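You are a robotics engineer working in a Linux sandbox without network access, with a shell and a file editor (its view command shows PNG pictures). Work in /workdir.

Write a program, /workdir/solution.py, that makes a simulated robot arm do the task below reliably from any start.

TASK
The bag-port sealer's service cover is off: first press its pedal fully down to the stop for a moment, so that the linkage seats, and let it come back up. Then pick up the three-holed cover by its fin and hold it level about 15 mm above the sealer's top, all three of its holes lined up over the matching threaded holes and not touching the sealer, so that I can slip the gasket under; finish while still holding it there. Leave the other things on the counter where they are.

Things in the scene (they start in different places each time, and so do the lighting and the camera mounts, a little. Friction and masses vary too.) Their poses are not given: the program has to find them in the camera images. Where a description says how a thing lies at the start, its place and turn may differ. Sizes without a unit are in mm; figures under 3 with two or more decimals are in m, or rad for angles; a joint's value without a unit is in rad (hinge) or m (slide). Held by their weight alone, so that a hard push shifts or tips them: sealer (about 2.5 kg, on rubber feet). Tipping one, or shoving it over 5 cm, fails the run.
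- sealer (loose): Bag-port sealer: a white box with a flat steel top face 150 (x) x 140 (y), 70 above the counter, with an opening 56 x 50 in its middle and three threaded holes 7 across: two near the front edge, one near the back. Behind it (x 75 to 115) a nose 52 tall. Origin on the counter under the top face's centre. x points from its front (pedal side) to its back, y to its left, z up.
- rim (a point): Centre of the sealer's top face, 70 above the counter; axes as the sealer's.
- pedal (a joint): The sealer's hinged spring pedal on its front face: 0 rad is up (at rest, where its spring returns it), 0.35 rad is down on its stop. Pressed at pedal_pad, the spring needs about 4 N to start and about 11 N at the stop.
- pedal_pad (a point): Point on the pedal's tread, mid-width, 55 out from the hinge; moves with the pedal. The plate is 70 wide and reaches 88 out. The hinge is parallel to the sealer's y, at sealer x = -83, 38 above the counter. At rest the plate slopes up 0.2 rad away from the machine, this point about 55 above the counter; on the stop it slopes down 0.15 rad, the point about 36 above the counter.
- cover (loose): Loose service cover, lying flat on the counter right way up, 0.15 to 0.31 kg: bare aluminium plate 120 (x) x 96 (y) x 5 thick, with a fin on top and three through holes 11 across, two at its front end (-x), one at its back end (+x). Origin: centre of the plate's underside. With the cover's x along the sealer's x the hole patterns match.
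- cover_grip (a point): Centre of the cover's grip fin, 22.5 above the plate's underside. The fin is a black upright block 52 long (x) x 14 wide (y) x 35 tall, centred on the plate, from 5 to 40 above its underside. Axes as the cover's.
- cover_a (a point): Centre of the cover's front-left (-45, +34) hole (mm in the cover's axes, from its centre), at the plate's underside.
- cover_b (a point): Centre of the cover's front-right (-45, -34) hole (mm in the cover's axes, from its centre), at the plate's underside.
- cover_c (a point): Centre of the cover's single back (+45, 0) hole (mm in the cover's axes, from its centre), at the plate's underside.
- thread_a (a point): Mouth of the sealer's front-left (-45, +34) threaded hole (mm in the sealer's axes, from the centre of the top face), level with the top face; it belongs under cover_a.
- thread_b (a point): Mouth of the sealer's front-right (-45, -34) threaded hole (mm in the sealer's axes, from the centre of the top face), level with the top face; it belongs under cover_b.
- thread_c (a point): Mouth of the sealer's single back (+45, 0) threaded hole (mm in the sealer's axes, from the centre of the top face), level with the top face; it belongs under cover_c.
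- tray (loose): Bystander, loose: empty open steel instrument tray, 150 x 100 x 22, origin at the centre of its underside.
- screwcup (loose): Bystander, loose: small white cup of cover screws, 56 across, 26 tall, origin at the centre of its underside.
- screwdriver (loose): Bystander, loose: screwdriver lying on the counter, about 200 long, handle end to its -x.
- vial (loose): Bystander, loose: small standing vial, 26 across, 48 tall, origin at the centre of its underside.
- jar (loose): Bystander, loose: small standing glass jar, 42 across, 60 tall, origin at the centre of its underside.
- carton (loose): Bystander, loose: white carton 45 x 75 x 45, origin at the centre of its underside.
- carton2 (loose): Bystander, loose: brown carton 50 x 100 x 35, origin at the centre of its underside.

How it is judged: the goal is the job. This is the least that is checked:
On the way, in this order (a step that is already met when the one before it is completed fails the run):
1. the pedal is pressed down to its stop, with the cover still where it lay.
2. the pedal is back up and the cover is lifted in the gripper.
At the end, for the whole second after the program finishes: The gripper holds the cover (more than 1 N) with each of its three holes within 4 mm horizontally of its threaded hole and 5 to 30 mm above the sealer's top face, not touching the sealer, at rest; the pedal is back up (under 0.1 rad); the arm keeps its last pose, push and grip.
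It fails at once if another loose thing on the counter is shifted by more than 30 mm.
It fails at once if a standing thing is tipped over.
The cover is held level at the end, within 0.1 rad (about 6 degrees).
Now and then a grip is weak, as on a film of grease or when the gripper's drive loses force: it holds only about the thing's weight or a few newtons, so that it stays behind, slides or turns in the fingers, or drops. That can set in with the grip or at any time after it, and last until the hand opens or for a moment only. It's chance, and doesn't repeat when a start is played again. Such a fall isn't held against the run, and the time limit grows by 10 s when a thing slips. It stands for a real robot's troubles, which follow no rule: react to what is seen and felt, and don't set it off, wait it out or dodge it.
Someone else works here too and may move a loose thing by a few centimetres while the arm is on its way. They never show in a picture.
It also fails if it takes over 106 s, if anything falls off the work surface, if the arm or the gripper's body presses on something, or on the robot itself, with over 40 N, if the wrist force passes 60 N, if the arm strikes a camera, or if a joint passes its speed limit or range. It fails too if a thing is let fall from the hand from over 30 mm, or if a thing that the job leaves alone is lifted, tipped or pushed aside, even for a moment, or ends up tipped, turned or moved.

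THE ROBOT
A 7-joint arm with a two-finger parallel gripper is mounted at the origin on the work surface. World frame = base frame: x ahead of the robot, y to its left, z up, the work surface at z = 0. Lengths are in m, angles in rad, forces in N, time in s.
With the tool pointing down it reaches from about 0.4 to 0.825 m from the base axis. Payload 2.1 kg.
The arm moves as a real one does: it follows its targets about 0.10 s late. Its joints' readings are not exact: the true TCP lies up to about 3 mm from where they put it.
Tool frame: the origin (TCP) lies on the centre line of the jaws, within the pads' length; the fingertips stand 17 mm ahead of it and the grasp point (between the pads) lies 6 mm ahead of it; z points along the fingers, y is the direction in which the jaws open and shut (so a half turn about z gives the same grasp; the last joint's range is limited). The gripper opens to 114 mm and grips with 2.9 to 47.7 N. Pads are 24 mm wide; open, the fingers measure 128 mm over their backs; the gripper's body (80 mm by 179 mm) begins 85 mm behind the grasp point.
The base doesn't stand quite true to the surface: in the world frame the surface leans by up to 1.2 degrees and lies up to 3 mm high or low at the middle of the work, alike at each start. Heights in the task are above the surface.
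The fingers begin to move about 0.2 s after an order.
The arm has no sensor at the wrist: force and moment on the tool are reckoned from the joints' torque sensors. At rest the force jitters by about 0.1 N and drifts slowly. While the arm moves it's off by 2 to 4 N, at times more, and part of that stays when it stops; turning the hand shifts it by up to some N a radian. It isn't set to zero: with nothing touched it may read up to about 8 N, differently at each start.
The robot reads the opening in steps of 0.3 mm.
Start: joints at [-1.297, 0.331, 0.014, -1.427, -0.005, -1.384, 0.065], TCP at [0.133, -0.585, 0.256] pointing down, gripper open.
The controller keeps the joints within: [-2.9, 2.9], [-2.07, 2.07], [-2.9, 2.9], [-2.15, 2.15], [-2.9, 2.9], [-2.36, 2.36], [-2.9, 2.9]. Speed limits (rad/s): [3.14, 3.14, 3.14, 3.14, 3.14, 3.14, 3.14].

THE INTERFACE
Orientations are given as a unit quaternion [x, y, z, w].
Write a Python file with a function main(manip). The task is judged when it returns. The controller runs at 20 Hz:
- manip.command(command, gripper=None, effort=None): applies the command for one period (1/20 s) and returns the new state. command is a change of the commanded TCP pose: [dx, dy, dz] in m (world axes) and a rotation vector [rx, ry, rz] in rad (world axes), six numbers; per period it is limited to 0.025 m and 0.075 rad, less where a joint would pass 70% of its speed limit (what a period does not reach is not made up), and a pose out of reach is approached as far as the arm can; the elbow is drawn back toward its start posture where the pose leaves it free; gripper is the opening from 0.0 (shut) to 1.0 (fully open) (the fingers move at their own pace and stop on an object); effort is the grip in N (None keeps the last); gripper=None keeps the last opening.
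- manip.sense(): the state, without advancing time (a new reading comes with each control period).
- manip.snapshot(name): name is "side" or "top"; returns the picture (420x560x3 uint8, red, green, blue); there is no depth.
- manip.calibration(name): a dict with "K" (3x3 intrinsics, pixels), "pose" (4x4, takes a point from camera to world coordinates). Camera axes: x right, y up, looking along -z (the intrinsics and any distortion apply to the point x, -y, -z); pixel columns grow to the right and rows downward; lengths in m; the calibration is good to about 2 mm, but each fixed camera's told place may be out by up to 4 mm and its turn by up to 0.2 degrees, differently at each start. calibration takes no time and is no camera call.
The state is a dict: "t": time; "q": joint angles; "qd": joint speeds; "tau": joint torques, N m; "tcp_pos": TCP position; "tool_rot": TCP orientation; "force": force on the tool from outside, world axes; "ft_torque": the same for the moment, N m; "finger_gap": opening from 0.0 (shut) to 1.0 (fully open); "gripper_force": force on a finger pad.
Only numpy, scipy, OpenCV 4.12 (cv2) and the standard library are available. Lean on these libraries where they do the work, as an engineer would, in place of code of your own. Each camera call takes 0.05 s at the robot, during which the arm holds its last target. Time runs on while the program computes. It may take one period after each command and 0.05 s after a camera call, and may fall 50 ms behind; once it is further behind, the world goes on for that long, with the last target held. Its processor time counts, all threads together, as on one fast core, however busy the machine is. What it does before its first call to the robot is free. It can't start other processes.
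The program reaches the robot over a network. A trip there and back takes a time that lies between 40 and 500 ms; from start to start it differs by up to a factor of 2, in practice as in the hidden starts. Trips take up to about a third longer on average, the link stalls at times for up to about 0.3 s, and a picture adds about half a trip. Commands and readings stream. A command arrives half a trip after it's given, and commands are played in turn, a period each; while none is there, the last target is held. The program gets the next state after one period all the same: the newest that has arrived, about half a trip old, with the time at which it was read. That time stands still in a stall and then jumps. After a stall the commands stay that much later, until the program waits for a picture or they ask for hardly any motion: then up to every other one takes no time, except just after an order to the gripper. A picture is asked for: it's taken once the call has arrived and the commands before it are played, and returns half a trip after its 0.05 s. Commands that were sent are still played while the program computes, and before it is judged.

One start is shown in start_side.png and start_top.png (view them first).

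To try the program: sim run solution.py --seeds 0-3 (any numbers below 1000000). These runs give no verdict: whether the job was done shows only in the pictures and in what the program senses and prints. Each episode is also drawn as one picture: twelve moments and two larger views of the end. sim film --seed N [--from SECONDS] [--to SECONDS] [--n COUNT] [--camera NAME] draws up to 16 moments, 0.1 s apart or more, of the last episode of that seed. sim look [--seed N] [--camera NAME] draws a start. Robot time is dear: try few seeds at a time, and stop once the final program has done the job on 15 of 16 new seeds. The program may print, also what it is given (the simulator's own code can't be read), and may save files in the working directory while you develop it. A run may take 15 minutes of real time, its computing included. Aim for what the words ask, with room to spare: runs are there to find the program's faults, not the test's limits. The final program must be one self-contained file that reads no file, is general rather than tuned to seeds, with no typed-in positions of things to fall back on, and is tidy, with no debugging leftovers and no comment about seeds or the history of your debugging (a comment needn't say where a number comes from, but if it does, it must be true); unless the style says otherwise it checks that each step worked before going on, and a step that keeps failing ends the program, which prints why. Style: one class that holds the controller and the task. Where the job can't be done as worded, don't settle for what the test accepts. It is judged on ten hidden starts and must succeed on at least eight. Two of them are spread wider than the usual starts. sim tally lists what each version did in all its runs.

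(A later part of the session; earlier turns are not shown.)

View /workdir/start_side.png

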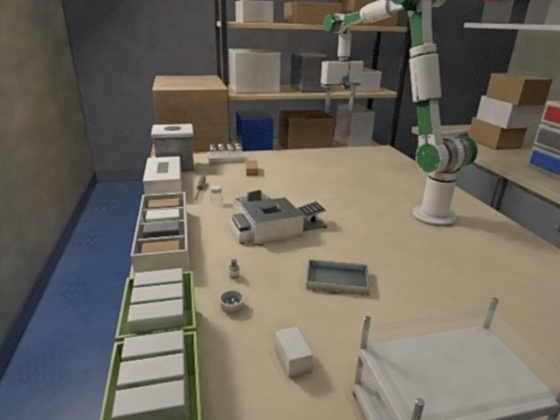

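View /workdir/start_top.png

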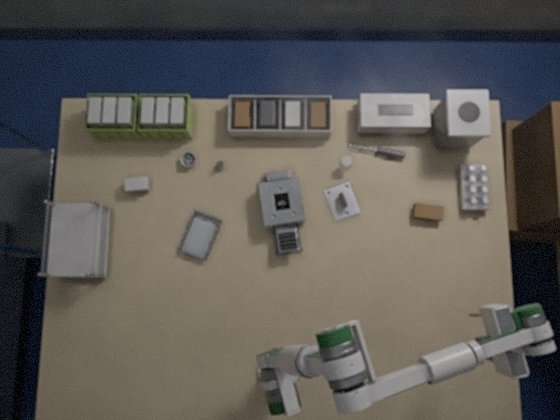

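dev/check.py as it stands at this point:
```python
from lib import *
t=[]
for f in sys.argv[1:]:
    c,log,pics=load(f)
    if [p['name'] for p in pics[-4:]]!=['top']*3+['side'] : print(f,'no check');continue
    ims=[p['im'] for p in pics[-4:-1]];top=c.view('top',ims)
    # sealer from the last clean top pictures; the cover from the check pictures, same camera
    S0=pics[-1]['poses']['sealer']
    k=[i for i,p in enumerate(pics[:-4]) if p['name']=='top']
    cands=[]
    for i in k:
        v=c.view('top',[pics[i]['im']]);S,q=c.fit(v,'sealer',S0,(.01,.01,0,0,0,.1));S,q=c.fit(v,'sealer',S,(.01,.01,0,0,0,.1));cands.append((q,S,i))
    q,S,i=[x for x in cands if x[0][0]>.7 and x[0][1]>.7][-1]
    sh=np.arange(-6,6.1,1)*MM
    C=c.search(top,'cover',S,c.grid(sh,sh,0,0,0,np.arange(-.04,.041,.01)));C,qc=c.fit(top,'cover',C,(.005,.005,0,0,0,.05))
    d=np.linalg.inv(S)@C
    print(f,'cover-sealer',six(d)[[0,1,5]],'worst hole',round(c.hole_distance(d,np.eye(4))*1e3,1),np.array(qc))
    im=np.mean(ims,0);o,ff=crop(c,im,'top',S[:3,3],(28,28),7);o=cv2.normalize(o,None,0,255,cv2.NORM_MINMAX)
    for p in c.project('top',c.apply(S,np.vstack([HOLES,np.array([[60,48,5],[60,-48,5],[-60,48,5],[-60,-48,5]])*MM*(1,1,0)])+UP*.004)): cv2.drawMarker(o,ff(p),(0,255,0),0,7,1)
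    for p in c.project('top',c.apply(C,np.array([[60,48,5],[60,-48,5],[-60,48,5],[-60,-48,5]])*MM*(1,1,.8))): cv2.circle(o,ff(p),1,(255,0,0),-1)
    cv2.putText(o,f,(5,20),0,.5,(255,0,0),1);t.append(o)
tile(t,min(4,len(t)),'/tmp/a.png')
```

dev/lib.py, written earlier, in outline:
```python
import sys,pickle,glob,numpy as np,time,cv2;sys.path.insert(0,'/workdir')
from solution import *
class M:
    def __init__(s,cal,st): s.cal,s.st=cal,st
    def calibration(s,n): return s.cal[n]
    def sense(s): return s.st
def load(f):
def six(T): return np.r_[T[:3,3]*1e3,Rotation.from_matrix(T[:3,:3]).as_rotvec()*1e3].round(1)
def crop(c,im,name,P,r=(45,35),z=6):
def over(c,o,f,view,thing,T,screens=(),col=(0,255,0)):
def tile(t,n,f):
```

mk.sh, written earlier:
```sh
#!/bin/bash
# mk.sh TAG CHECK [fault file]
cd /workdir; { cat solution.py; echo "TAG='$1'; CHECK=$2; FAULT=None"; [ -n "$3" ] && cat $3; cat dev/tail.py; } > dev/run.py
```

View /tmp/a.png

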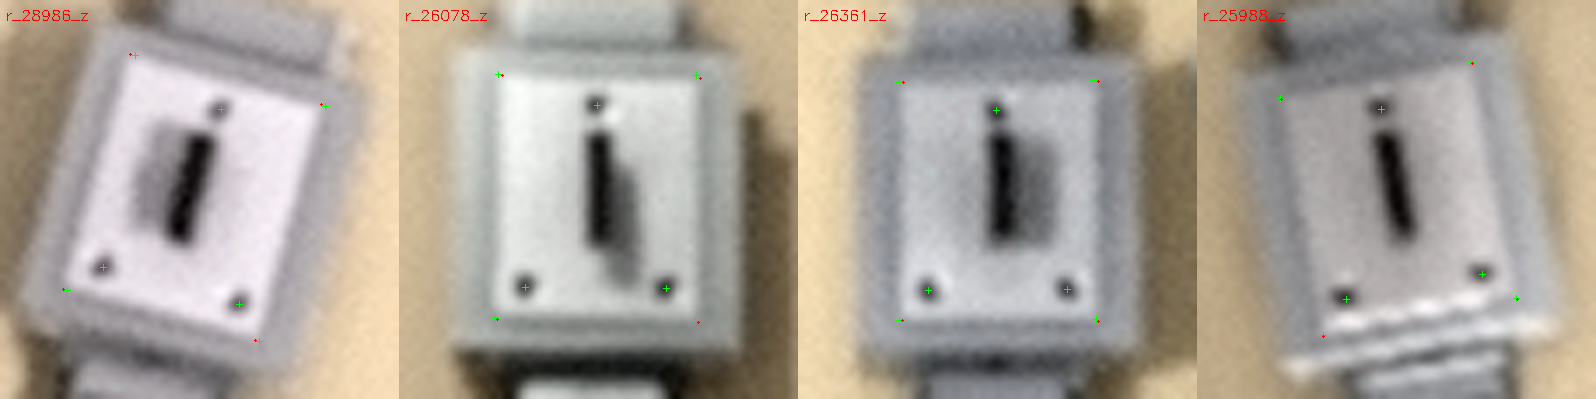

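```bash
cd /workdir && sim run solution.py --seeds 108-111
```

```text
seed 108: ran (55.78 s, 2.9 s of it while the program computed)
  peaks (forces smoothed over 0.04 s; joint_speed as a share of its limit): {'wrist_N': 23.41, 'joint_speed': 0.29}; upsets: ['cover was moved 27 mm at 4.8 s']
  printed:
    Done: the cover is held lined up over the sealer.
seed 109: ran (46.78 s, 3.23 s of it while the program computed)
  peaks (forces smoothed over 0.04 s; joint_speed as a share of its limit): {'wrist_N': 23.52, 'joint_speed': 0.31}
  printed:
    Done: the cover is held lined up over the sealer.
seed 110: ran (66.22 s, 3.53 s of it while the program computed)
  peaks (forces smoothed over 0.04 s; joint_speed as a share of its limit): {'wrist_N': 23.74, 'joint_speed': 0.3}
  printed:
    52.3 s, present_cover: the cover sits badly in the fingers
    Done: the cover is held lined up over the sealer.
seed 111: ran (57.48 s, 3.27 s of it while the program computed)
  peaks (forces smoothed over 0.04 s; joint_speed as a share of its limit): {'wrist_N': 25.8, 'joint_speed': 0.41}
  printed:
    49.3 s, present_cover: the arm does not come to rest on its target
    Done: the cover is held lined up over the sealer.
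seed 108 drawn, picture: /workdir/pics/film_50_108.png
seed 109 drawn, picture: /workdir/pics/film_50_109.png
seed 110 drawn, picture: /workdir/pics/film_50_110.png
seed 111 drawn, picture: /workdir/pics/film_50_111.png
4 run
```

View /workdir/pics/film_50_110.png

View /workdir/pics/film_50_111.png

View /workdir/pics/film_50_108.png

View /workdir/pics/film_50_109.png

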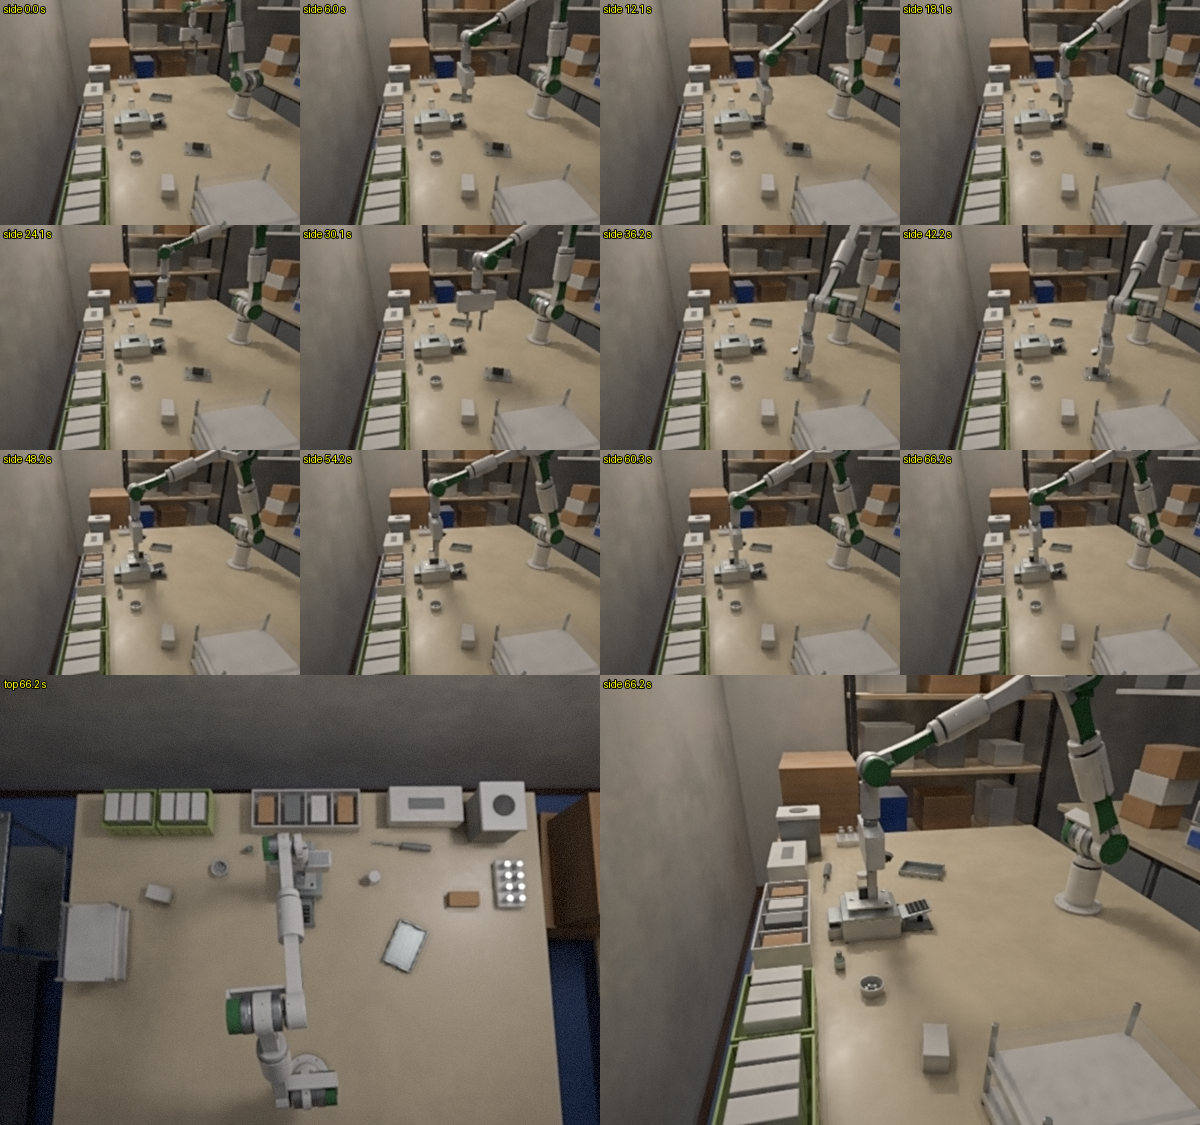

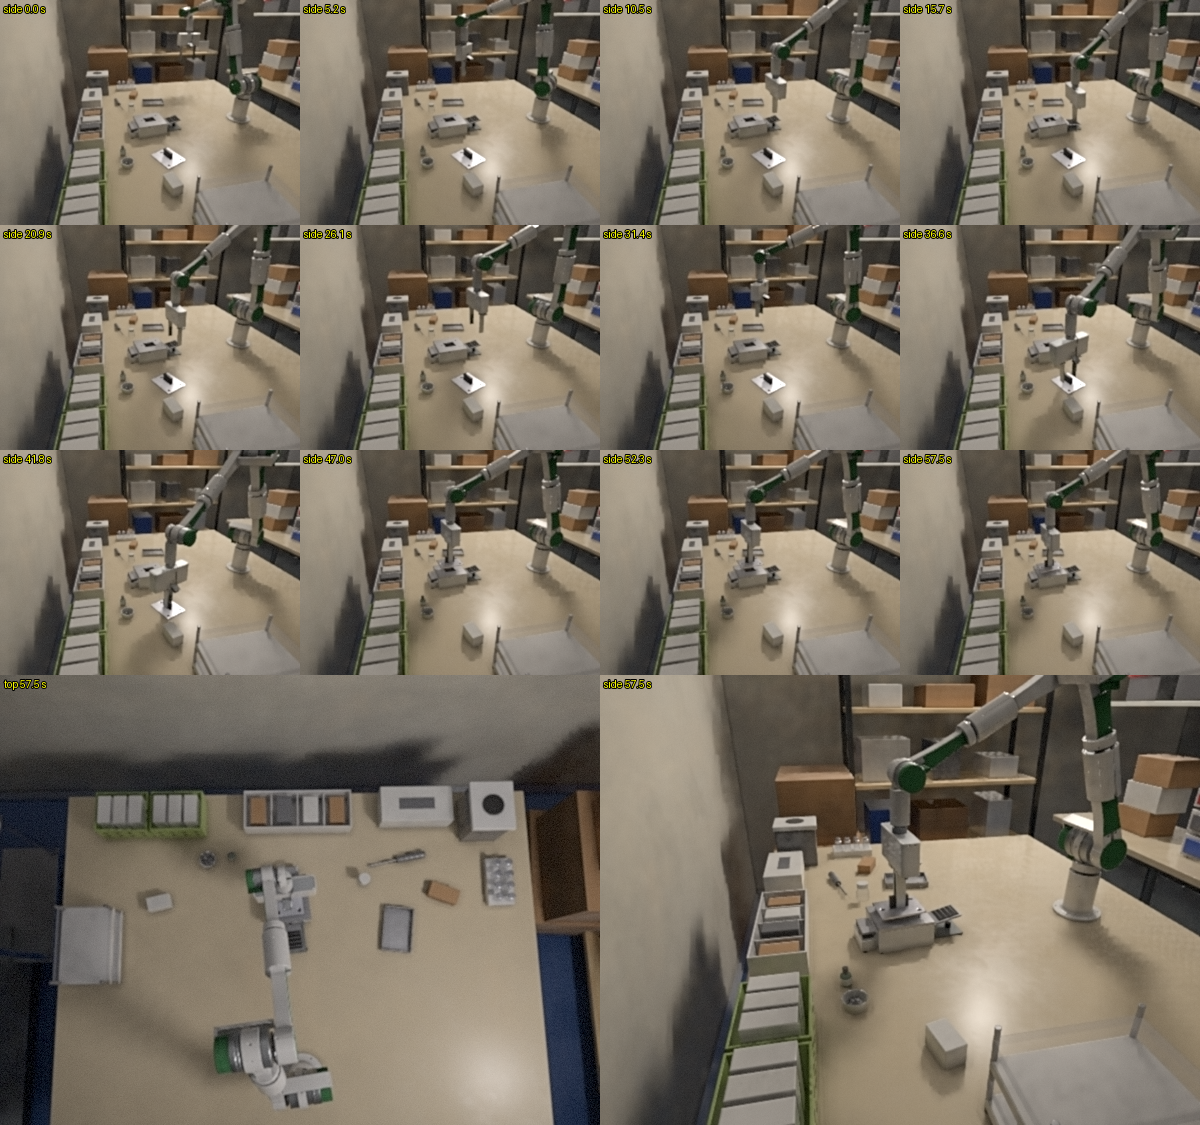

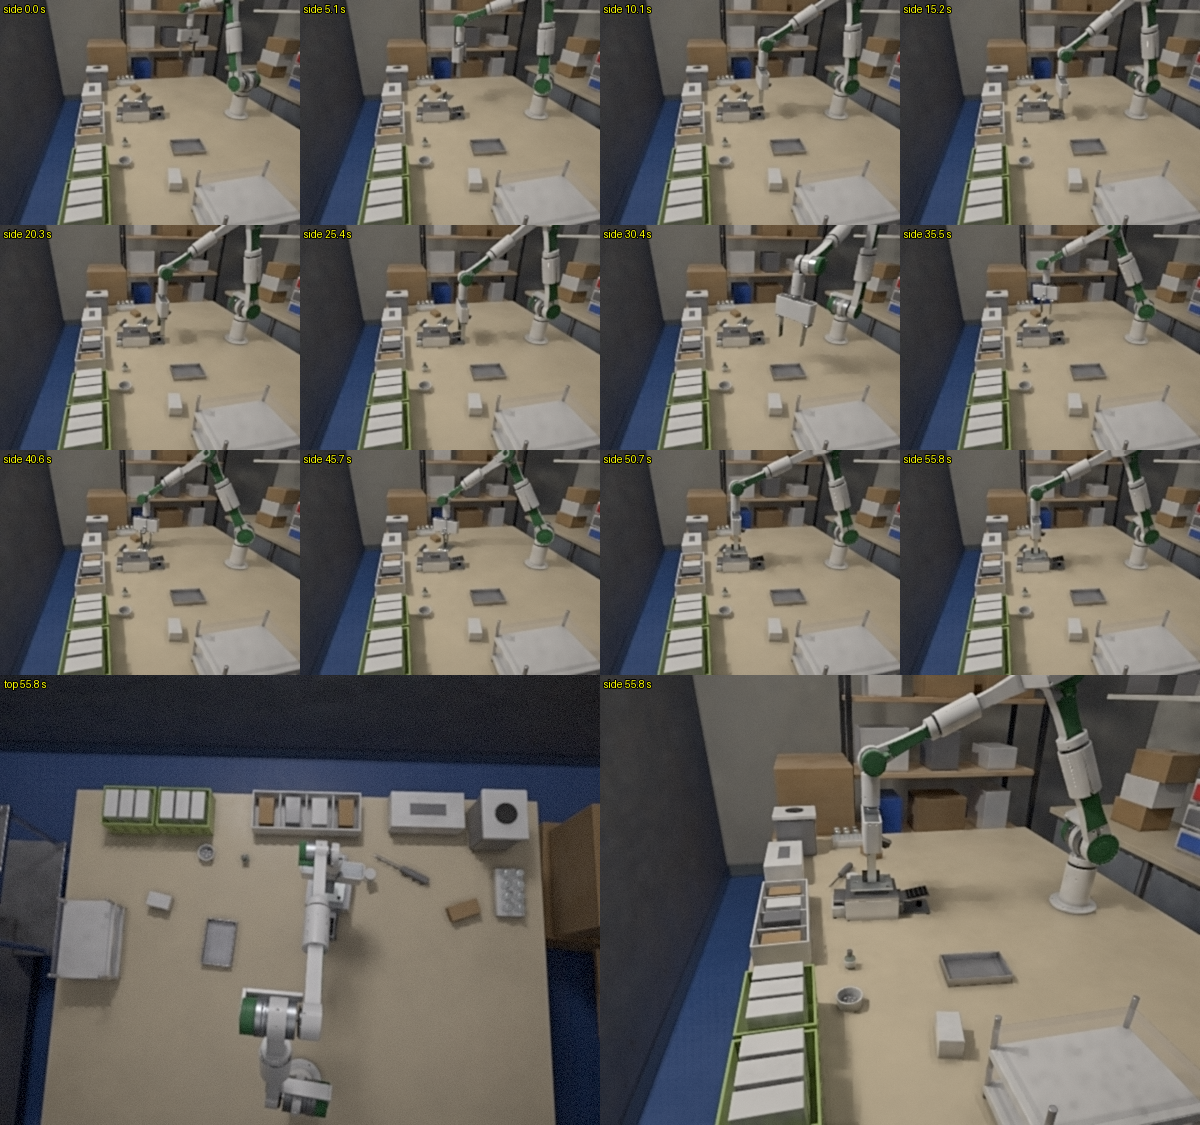

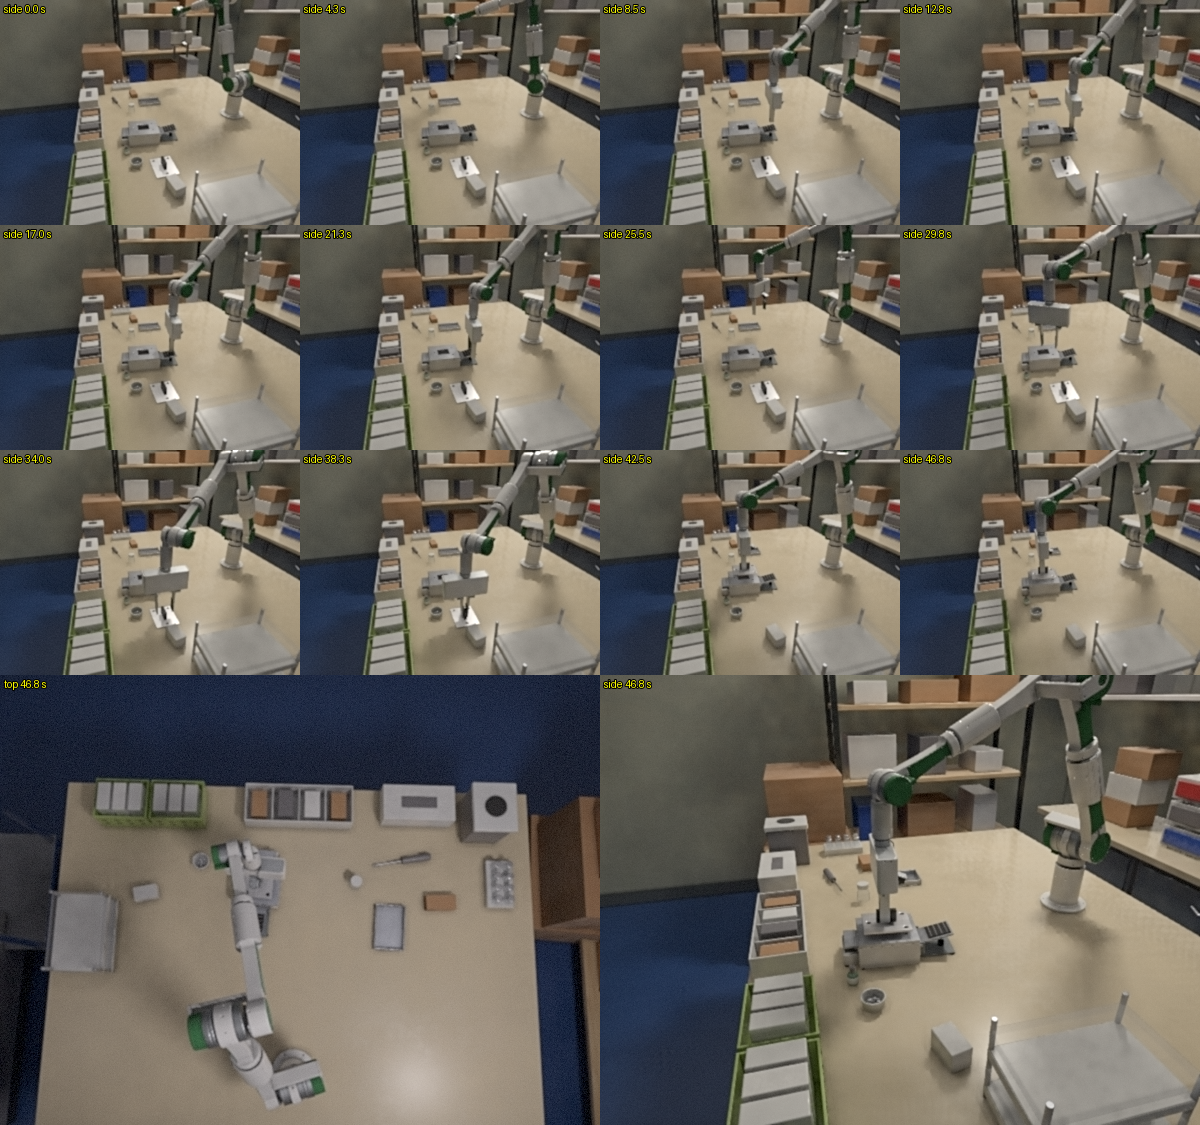

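```bash
cd /workdir && sim film --seed 110 --from 44 --to 66.2 --n 12 --camera side; python3 -c "
import cv2
im=cv2.imread('pics/film_50_110.png'); cv2.imwrite('/tmp/b.png',cv2.resize(im[840:960,810:950],None,fx=7,fy=7,interpolation=cv2.INTER_CUBIC))"
```

View /tmp/b.png

```text
picture: /workdir/pics/part_1_110.png
```

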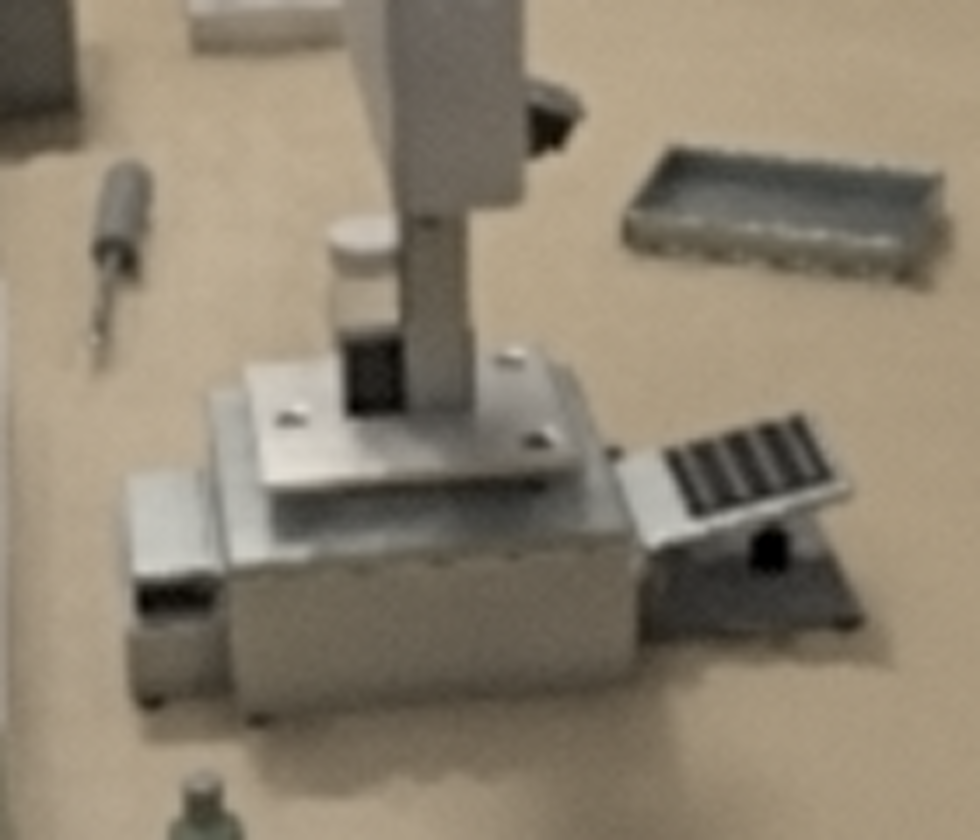

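View /workdir/pics/part_1_110.png

```bash
cd /workdir && dev/mk.sh y 1 && sim run dev/run.py --seeds 110 2>&1 | tee /tmp/o.txt; python3 dev/check.py $(grep -o 'r_[0-9-]*_y' /tmp/o.txt); cat dev/replay2.py
```

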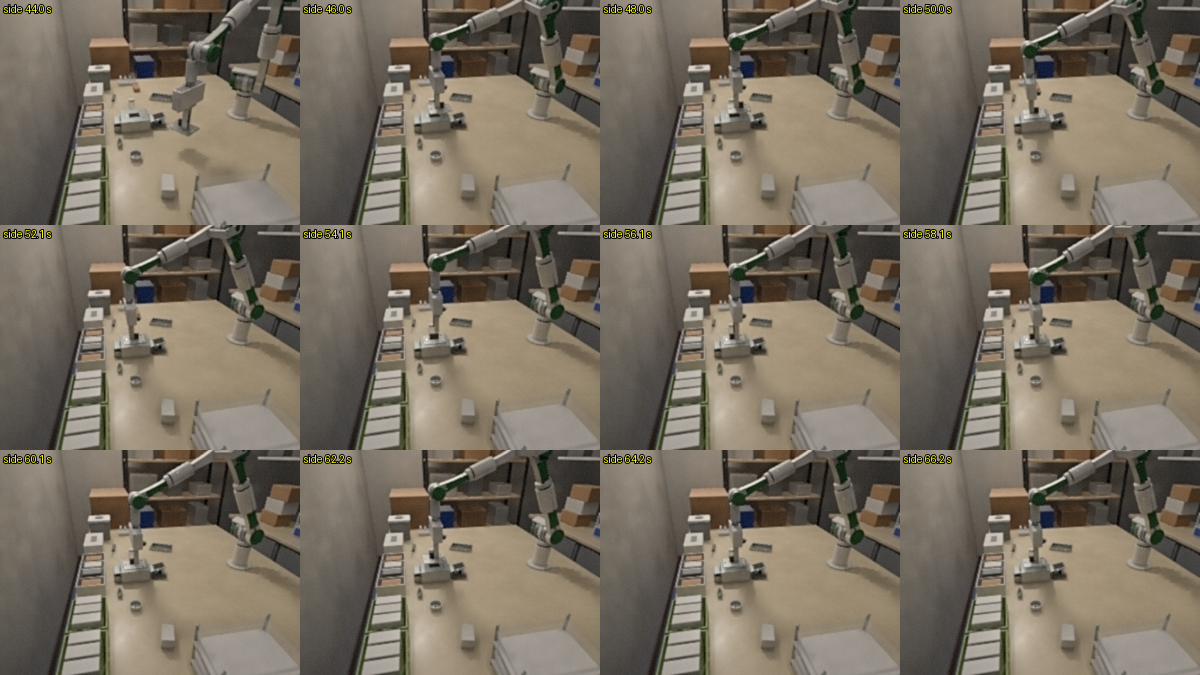

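```text
seed 110: ran (58.48 s, 2.96 s of it while the program computed)
  peaks (forces smoothed over 0.04 s; joint_speed as a share of its limit): {'wrist_N': 24.05, 'joint_speed': 0.32}
  printed:
      [16.3] pressed; level 65.2
      [26.1] gauged [0.   1.05 0.  ] sealer [639.1  16.5  65.2   0.    0.   -3.6] side-top [12.7 -6.4  9.5 19.2  1.7  2.3]
      [26.1] pick [ 375.8  288.4    0.     0.     0.  2805.4] twist 2.15
      [39.5] picked [-0.  -0.  -9.7  0.   0.   0. ] z 14.3
      [45.5] in hand [-24.6 -13.5] pitch -30.8 q [0.91 0.97]
      [45.5] front side 3.82 top 3.29
      [48.3] in hand [-23.3 -13.8] pitch -31.1 q [0.82 0.97]
    Done: the cover is held lined up over the sealer.
      finished at 48.3
      CHECK gap to contact 14.0
      CHECK hand drift [  0.2  -0.2 -14.7   0.    0.9  -0.7]
      file r_27149_y
seed 110 drawn, picture: /workdir/pics/film_51_110.png
1 run
r_27149_y cover-sealer [ 0.3 -1.1  9.7] worst hole 1.7 [1.   0.96]
from lib import *
for f in sorted(glob.glob('data/r_*_[cfg]*.pkl')):
    c,log,pics=load(f);out=[];c.set_down=lambda:None
    for i,p in enumerate(pics):
        if p['name']!='side' or p['in_hand'] is None or pics[i-1]['name']=='top': continue
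        c.manip.st=c.state=p['state'];c.poses=dict(p['poses']);c.in_hand=c.pose(p['in_hand'][:3,3]);c.seen=p['seen'];c.look_at_rest=lambda:c.view('side',[p['im']])
        low=(c.hand()@c.in_hand)[2,3]-c.poses['sealer'][2,3]<.025
        try: out.append(f"{'L' if low else 'H'}{six(c.measure_in_hand(.06 if low else .15)[1])[[0,2]]}")
        except RuntimeError as e: out.append(str(e))
    print(f[7:-4],*out)
```

```bash
cd /workdir && cat > dev/v20.py <<'E'
from lib import *
for f in sorted(glob.glob('data/r_*.pkl')):
    try: c,log,pics=load(f)
    except Exception as e: continue
    ps=[p for p in pics if 'sealer' in p.get('seen',{}) and 'sealer' in p['poses']]
    if not ps: continue
    p=ps[0]; d=six(np.linalg.inv(p['poses']['sealer'])@p['seen']['sealer'])[:3]
    z=[];F=[];t=[]
    for g,s in log:
        if s['t']<22 and s['finger_gap']<0.02:
            c.state=s; z.append(c.hand()[2,3]);F.append(c.push());t.append(s['t'])
    z=np.array(z)*1e3;F=np.array(F)
    i=np.argmax(F>1); k=np.argmax(F>17); m=F.argmax()
    zs=z[i:m+10].min()
    j=i+np.argmax(z[i:]<zs+2.0)
    print(f[7:-4].ljust(10),'side-top',d,'rest',z[i].round(1),'stop',z[k].round(1),'travel',(z[i]-z[k]).round(1),'min',zs.round(1),'F 2mm before',F[j].round(1),'peak',F.max().round(1))
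E
python3 dev/v20.py
```

```text
25405_f2   side-top [ 2.6  1.6 -2.8] rest 58.5 stop 34.3 travel 24.1 min 34.1 F 2mm before 10.1 peak 21.7
25679_a    side-top [ 4.5 -0.2  1.5] rest 59.2 stop 65.4 travel -6.2 min 34.7 F 2mm before 9.4 peak 14.2
25679_b    side-top [ 4.7 -5.7  0.9] rest 59.4 stop 34.7 travel 24.7 min 34.3 F 2mm before 9.5 peak 25.1
25745_b    side-top [ 5.8  6.8 -7. ] rest 57.2 stop 31.3 travel 25.9 min 31.0 F 2mm before 9.1 peak 22.4
25745_c    side-top [ 6.2  5.6 -7.7] rest 57.5 stop 31.3 travel 26.2 min 31.0 F 2mm before 9.1 peak 22.4
25988_z    side-top [ 1.3  6.9 -3.5] rest 57.0 stop 33.0 travel 23.9 min 32.6 F 2mm before 9.5 peak 25.4
26078_z    side-top [-6.3  0.9  1.2] rest 55.6 stop 33.3 travel 22.3 min 32.9 F 2mm before 10.7 peak 25.5
26361_z    side-top [ 3.3  1.6 -4.3] rest 56.1 stop 31.3 travel 24.8 min 31.0 F 2mm before 9.5 peak 24.2
26568_c    side-top [ 3.4  0.5 -5.6] rest 57.5 stop 32.2 travel 25.3 min 31.9 F 2mm before 9.4 peak 22.8
26590_g2   side-top [-6.5  3.9 -6.8] rest 54.2 stop 31.7 travel 22.5 min 31.3 F 2mm before 10.4 peak 26.1
26648_b    side-top [-0.3  2.8 -8.7] rest 55.6 stop 33.0 travel 22.5 min 32.8 F 2mm before 10.7 peak 22.4
26648_c    side-top [-0.6  3.2 -8.1] rest 55.9 stop 33.0 travel 22.8 min 32.8 F 2mm before 10.6 peak 22.6
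27053_g1   side-top [ 9.7 -2.5 -0.2] rest 55.2 stop 30.7 travel 24.6 min 30.2 F 2mm before 8.9 peak 24.5
27149_y    side-top [13.9 -4.2  5.4] rest 58.1 stop 31.2 travel 26.8 min 30.9 F 2mm before 8.3 peak 23.1
27176_a    side-top [-2.   0.2 -6.7] rest 59.2 stop 65.4 travel -6.2 min 38.3 F 2mm before 9.2 peak 9.9
27974_b    side-top [-0.6  3.4 -2.8] rest 55.6 stop 30.7 travel 24.8 min 30.4 F 2mm before 9.7 peak 22.7
27974_c    side-top [-0.5  2.3 -3.1] rest 55.4 stop 30.7 travel 24.7 min 30.5 F 2mm before 9.6 peak 22.8
28124_g3   side-top [ 5.7 -3.9 -3.1] rest 57.5 stop 31.5 travel 26.0 min 31.2 F 2mm before 9.1 peak 23.6
28773_f3   side-top [-0.1  0.4  2.5] rest 211.0 stop 211.0 travel 0.0 min 188.8 F 2mm before 0.0 peak 0.0
28986_z    side-top [ 3.8 -0.4  0.6] rest 60.0 stop 33.8 travel 26.1 min 33.5 F 2mm before 9.0 peak 22.7
29374_f1   side-top [ 1.4  4.2 -3.2] rest 57.3 stop 31.7 travel 25.6 min 31.3 F 2mm before 9.3 peak 25.2
```

```bash
cd /workdir && sim run solution.py --seeds 112-115 && cat > dev/ends.py <<'E'
import sys,glob,cv2,numpy as np
rows=[]
for s in sys.argv[1:]:
    f=sorted(glob.glob(f'pics/film_*_{s}.png'))[-1]; im=cv2.imread(f)
    z=cv2.resize(im[830:990,780:1000],None,fx=3,fy=3,interpolation=cv2.INTER_CUBIC)
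    cv2.putText(z,s,(5,25),0,0.8,(0,0,255),2); rows.append(z)
cv2.imwrite('/tmp/e.png',np.vstack([np.hstack(rows[i:i+2]) for i in range(0,len(rows),2)]))
E
python3 dev/ends.py 112 113 114 115
```

View /tmp/e.png

```text
seed 112: ran (49.52 s, 2.92 s of it while the program computed)
  peaks (forces smoothed over 0.04 s; joint_speed as a share of its limit): {'wrist_N': 21.99, 'joint_speed': 0.23}
  printed:
    Done: the cover is held lined up over the sealer.
seed 113: ran (43.29 s, 2.95 s of it while the program computed)
  peaks (forces smoothed over 0.04 s; joint_speed as a share of its limit): {'wrist_N': 25.35, 'joint_speed': 0.19}
  printed:
    Done: the cover is held lined up over the sealer.
seed 114: ran (43.38 s, 3.02 s of it while the program computed)
  peaks (forces smoothed over 0.04 s; joint_speed as a share of its limit): {'wrist_N': 24.7, 'joint_speed': 0.3}
  printed:
    Done: the cover is held lined up over the sealer.
seed 115: ran (44.86 s, 2.88 s of it while the program computed)
  peaks (forces smoothed over 0.04 s; joint_speed as a share of its limit): {'wrist_N': 24.64, 'joint_speed': 0.42}
  printed:
    Done: the cover is held lined up over the sealer.
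seed 112 drawn, picture: /workdir/pics/film_55_112.png
seed 113 drawn, picture: /workdir/pics/film_55_113.png
seed 114 drawn, picture: /workdir/pics/film_55_114.png
seed 115 drawn, picture: /workdir/pics/film_55_115.png
4 run
```

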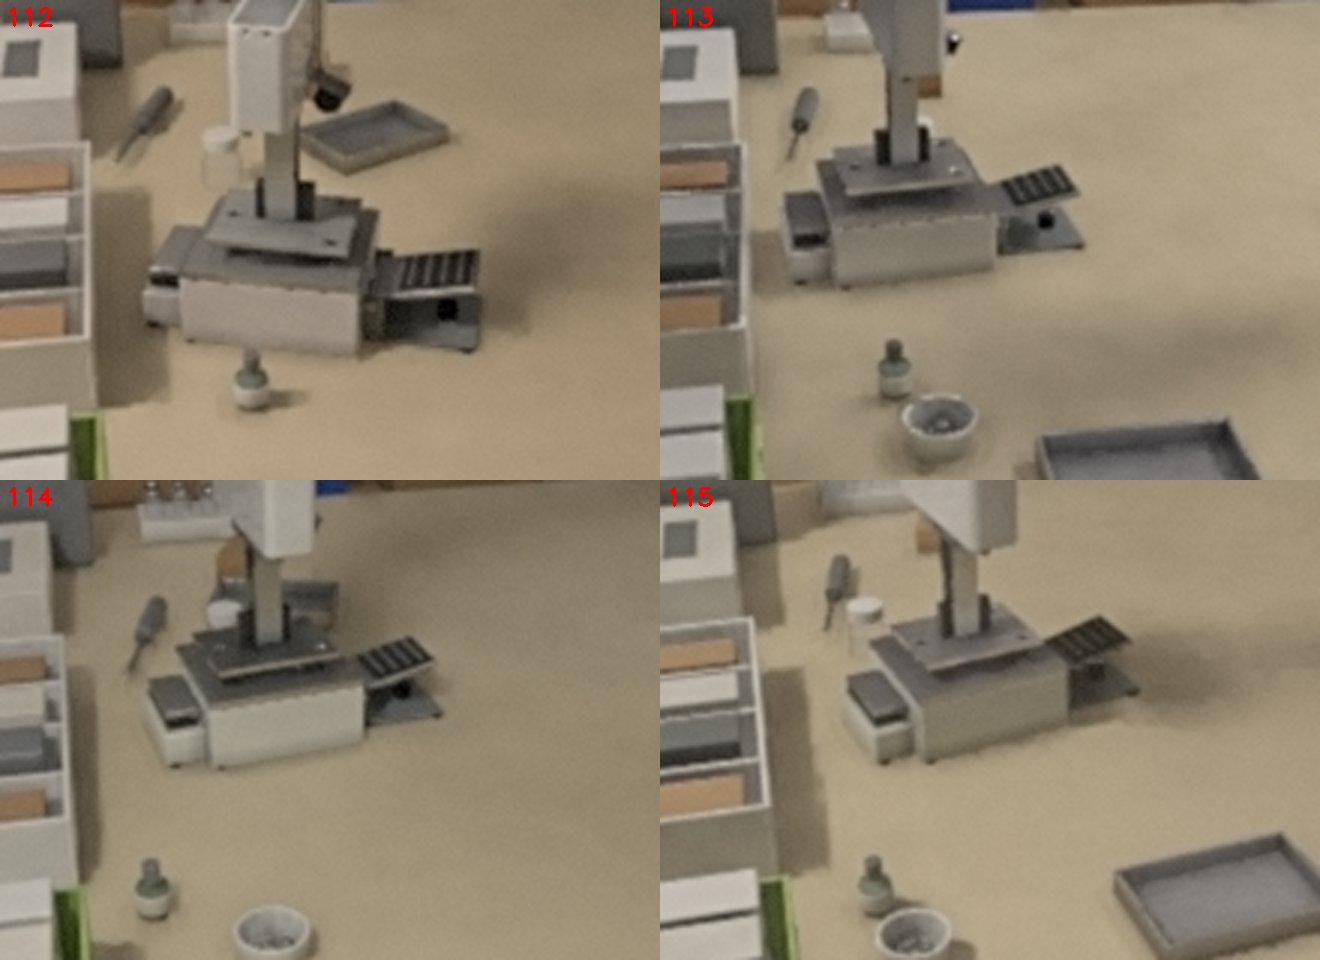

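```bash
cd /workdir && sim run solution.py --seeds 116-119 && python3 dev/ends.py 116 117 118 119; sim tally | tail -6; md5sum solution.py
```

View /tmp/e.png

```text
seed 116: ran (47.25 s, 2.88 s of it while the program computed)
  peaks (forces smoothed over 0.04 s; joint_speed as a share of its limit): {'wrist_N': 22.59, 'joint_speed': 0.24}
  printed:
    Done: the cover is held lined up over the sealer.
seed 117: ran (49.89 s, 2.72 s of it while the program computed)
  peaks (forces smoothed over 0.04 s; joint_speed as a share of its limit): {'wrist_N': 25.07, 'joint_speed': 0.22}; upsets: ['cover was moved 29 mm at 4.3 s']
  printed:
    Done: the cover is held lined up over the sealer.
seed 118: ran (50.81 s, 2.83 s of it while the program computed)
  peaks (forces smoothed over 0.04 s; joint_speed as a share of its limit): {'wrist_N': 25.36, 'joint_speed': 0.2}; upsets: ['cover was moved 15 mm at 4.4 s']
  printed:
    Done: the cover is held lined up over the sealer.
seed 119: ran (61.83 s, 3.45 s of it while the program computed)
  peaks (forces smoothed over 0.04 s; joint_speed as a share of its limit): {'wrist_N': 22.76, 'joint_speed': 0.3}; upsets: ['cover was moved 27 mm at 32.6 s']
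  printed:
    36.3 s, present_cover: the cover has been moved
    Done: the cover is held lined up over the sealer.
seed 116 drawn, picture: /workdir/pics/film_59_116.png
seed 117 drawn, picture: /workdir/pics/film_59_117.png
seed 118 drawn, picture: /workdir/pics/film_59_118.png
seed 119 drawn, picture: /workdir/pics/film_59_119.png
4 run
version 11, dev/run3.py: 1 runs, on seeds 32; peak wrist force 24 N, highest fall 6 mm, largest shift of a thing to be left alone 0 mm
version 12, dev/run2.py: 1 runs, on seeds 27; peak wrist force 27 N, highest fall 0 mm, largest shift of a thing to be left alone 0 mm
version 13, dev/run1.py: 1 runs, on seeds 30; peak wrist force 25 N, highest fall 24 mm, largest shift of a thing to be left alone 0 mm
version 14, solution.py as it stands: 16 runs, on seeds 100-103,108-119; peak wrist force 26 N, highest fall 0 mm, largest shift of a thing to be left alone 0 mm
version 15, dev/run.py: 4 runs, on seeds 104-107; peak wrist force 26 N, highest fall 0 mm, largest shift of a thing to be left alone 0 mm
version 16, dev/run.py: 1 runs, on seeds 110; peak wrist force 24 N, highest fall 0 mm, largest shift of a thing to be left alone 0 mm
8083eca847cae0f1c362f6bf75fa6bed  solution.py
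```

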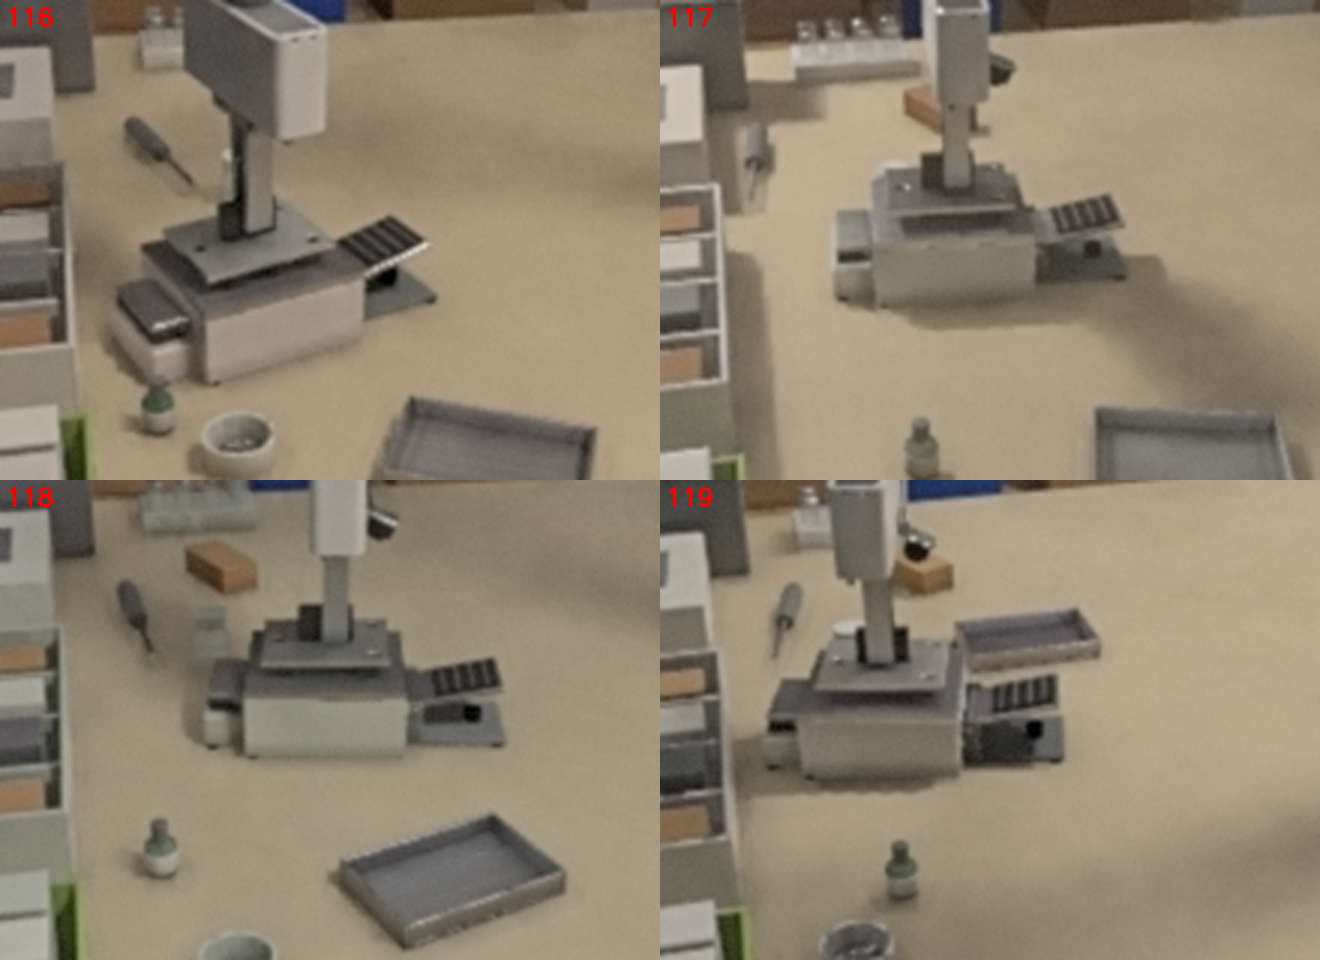

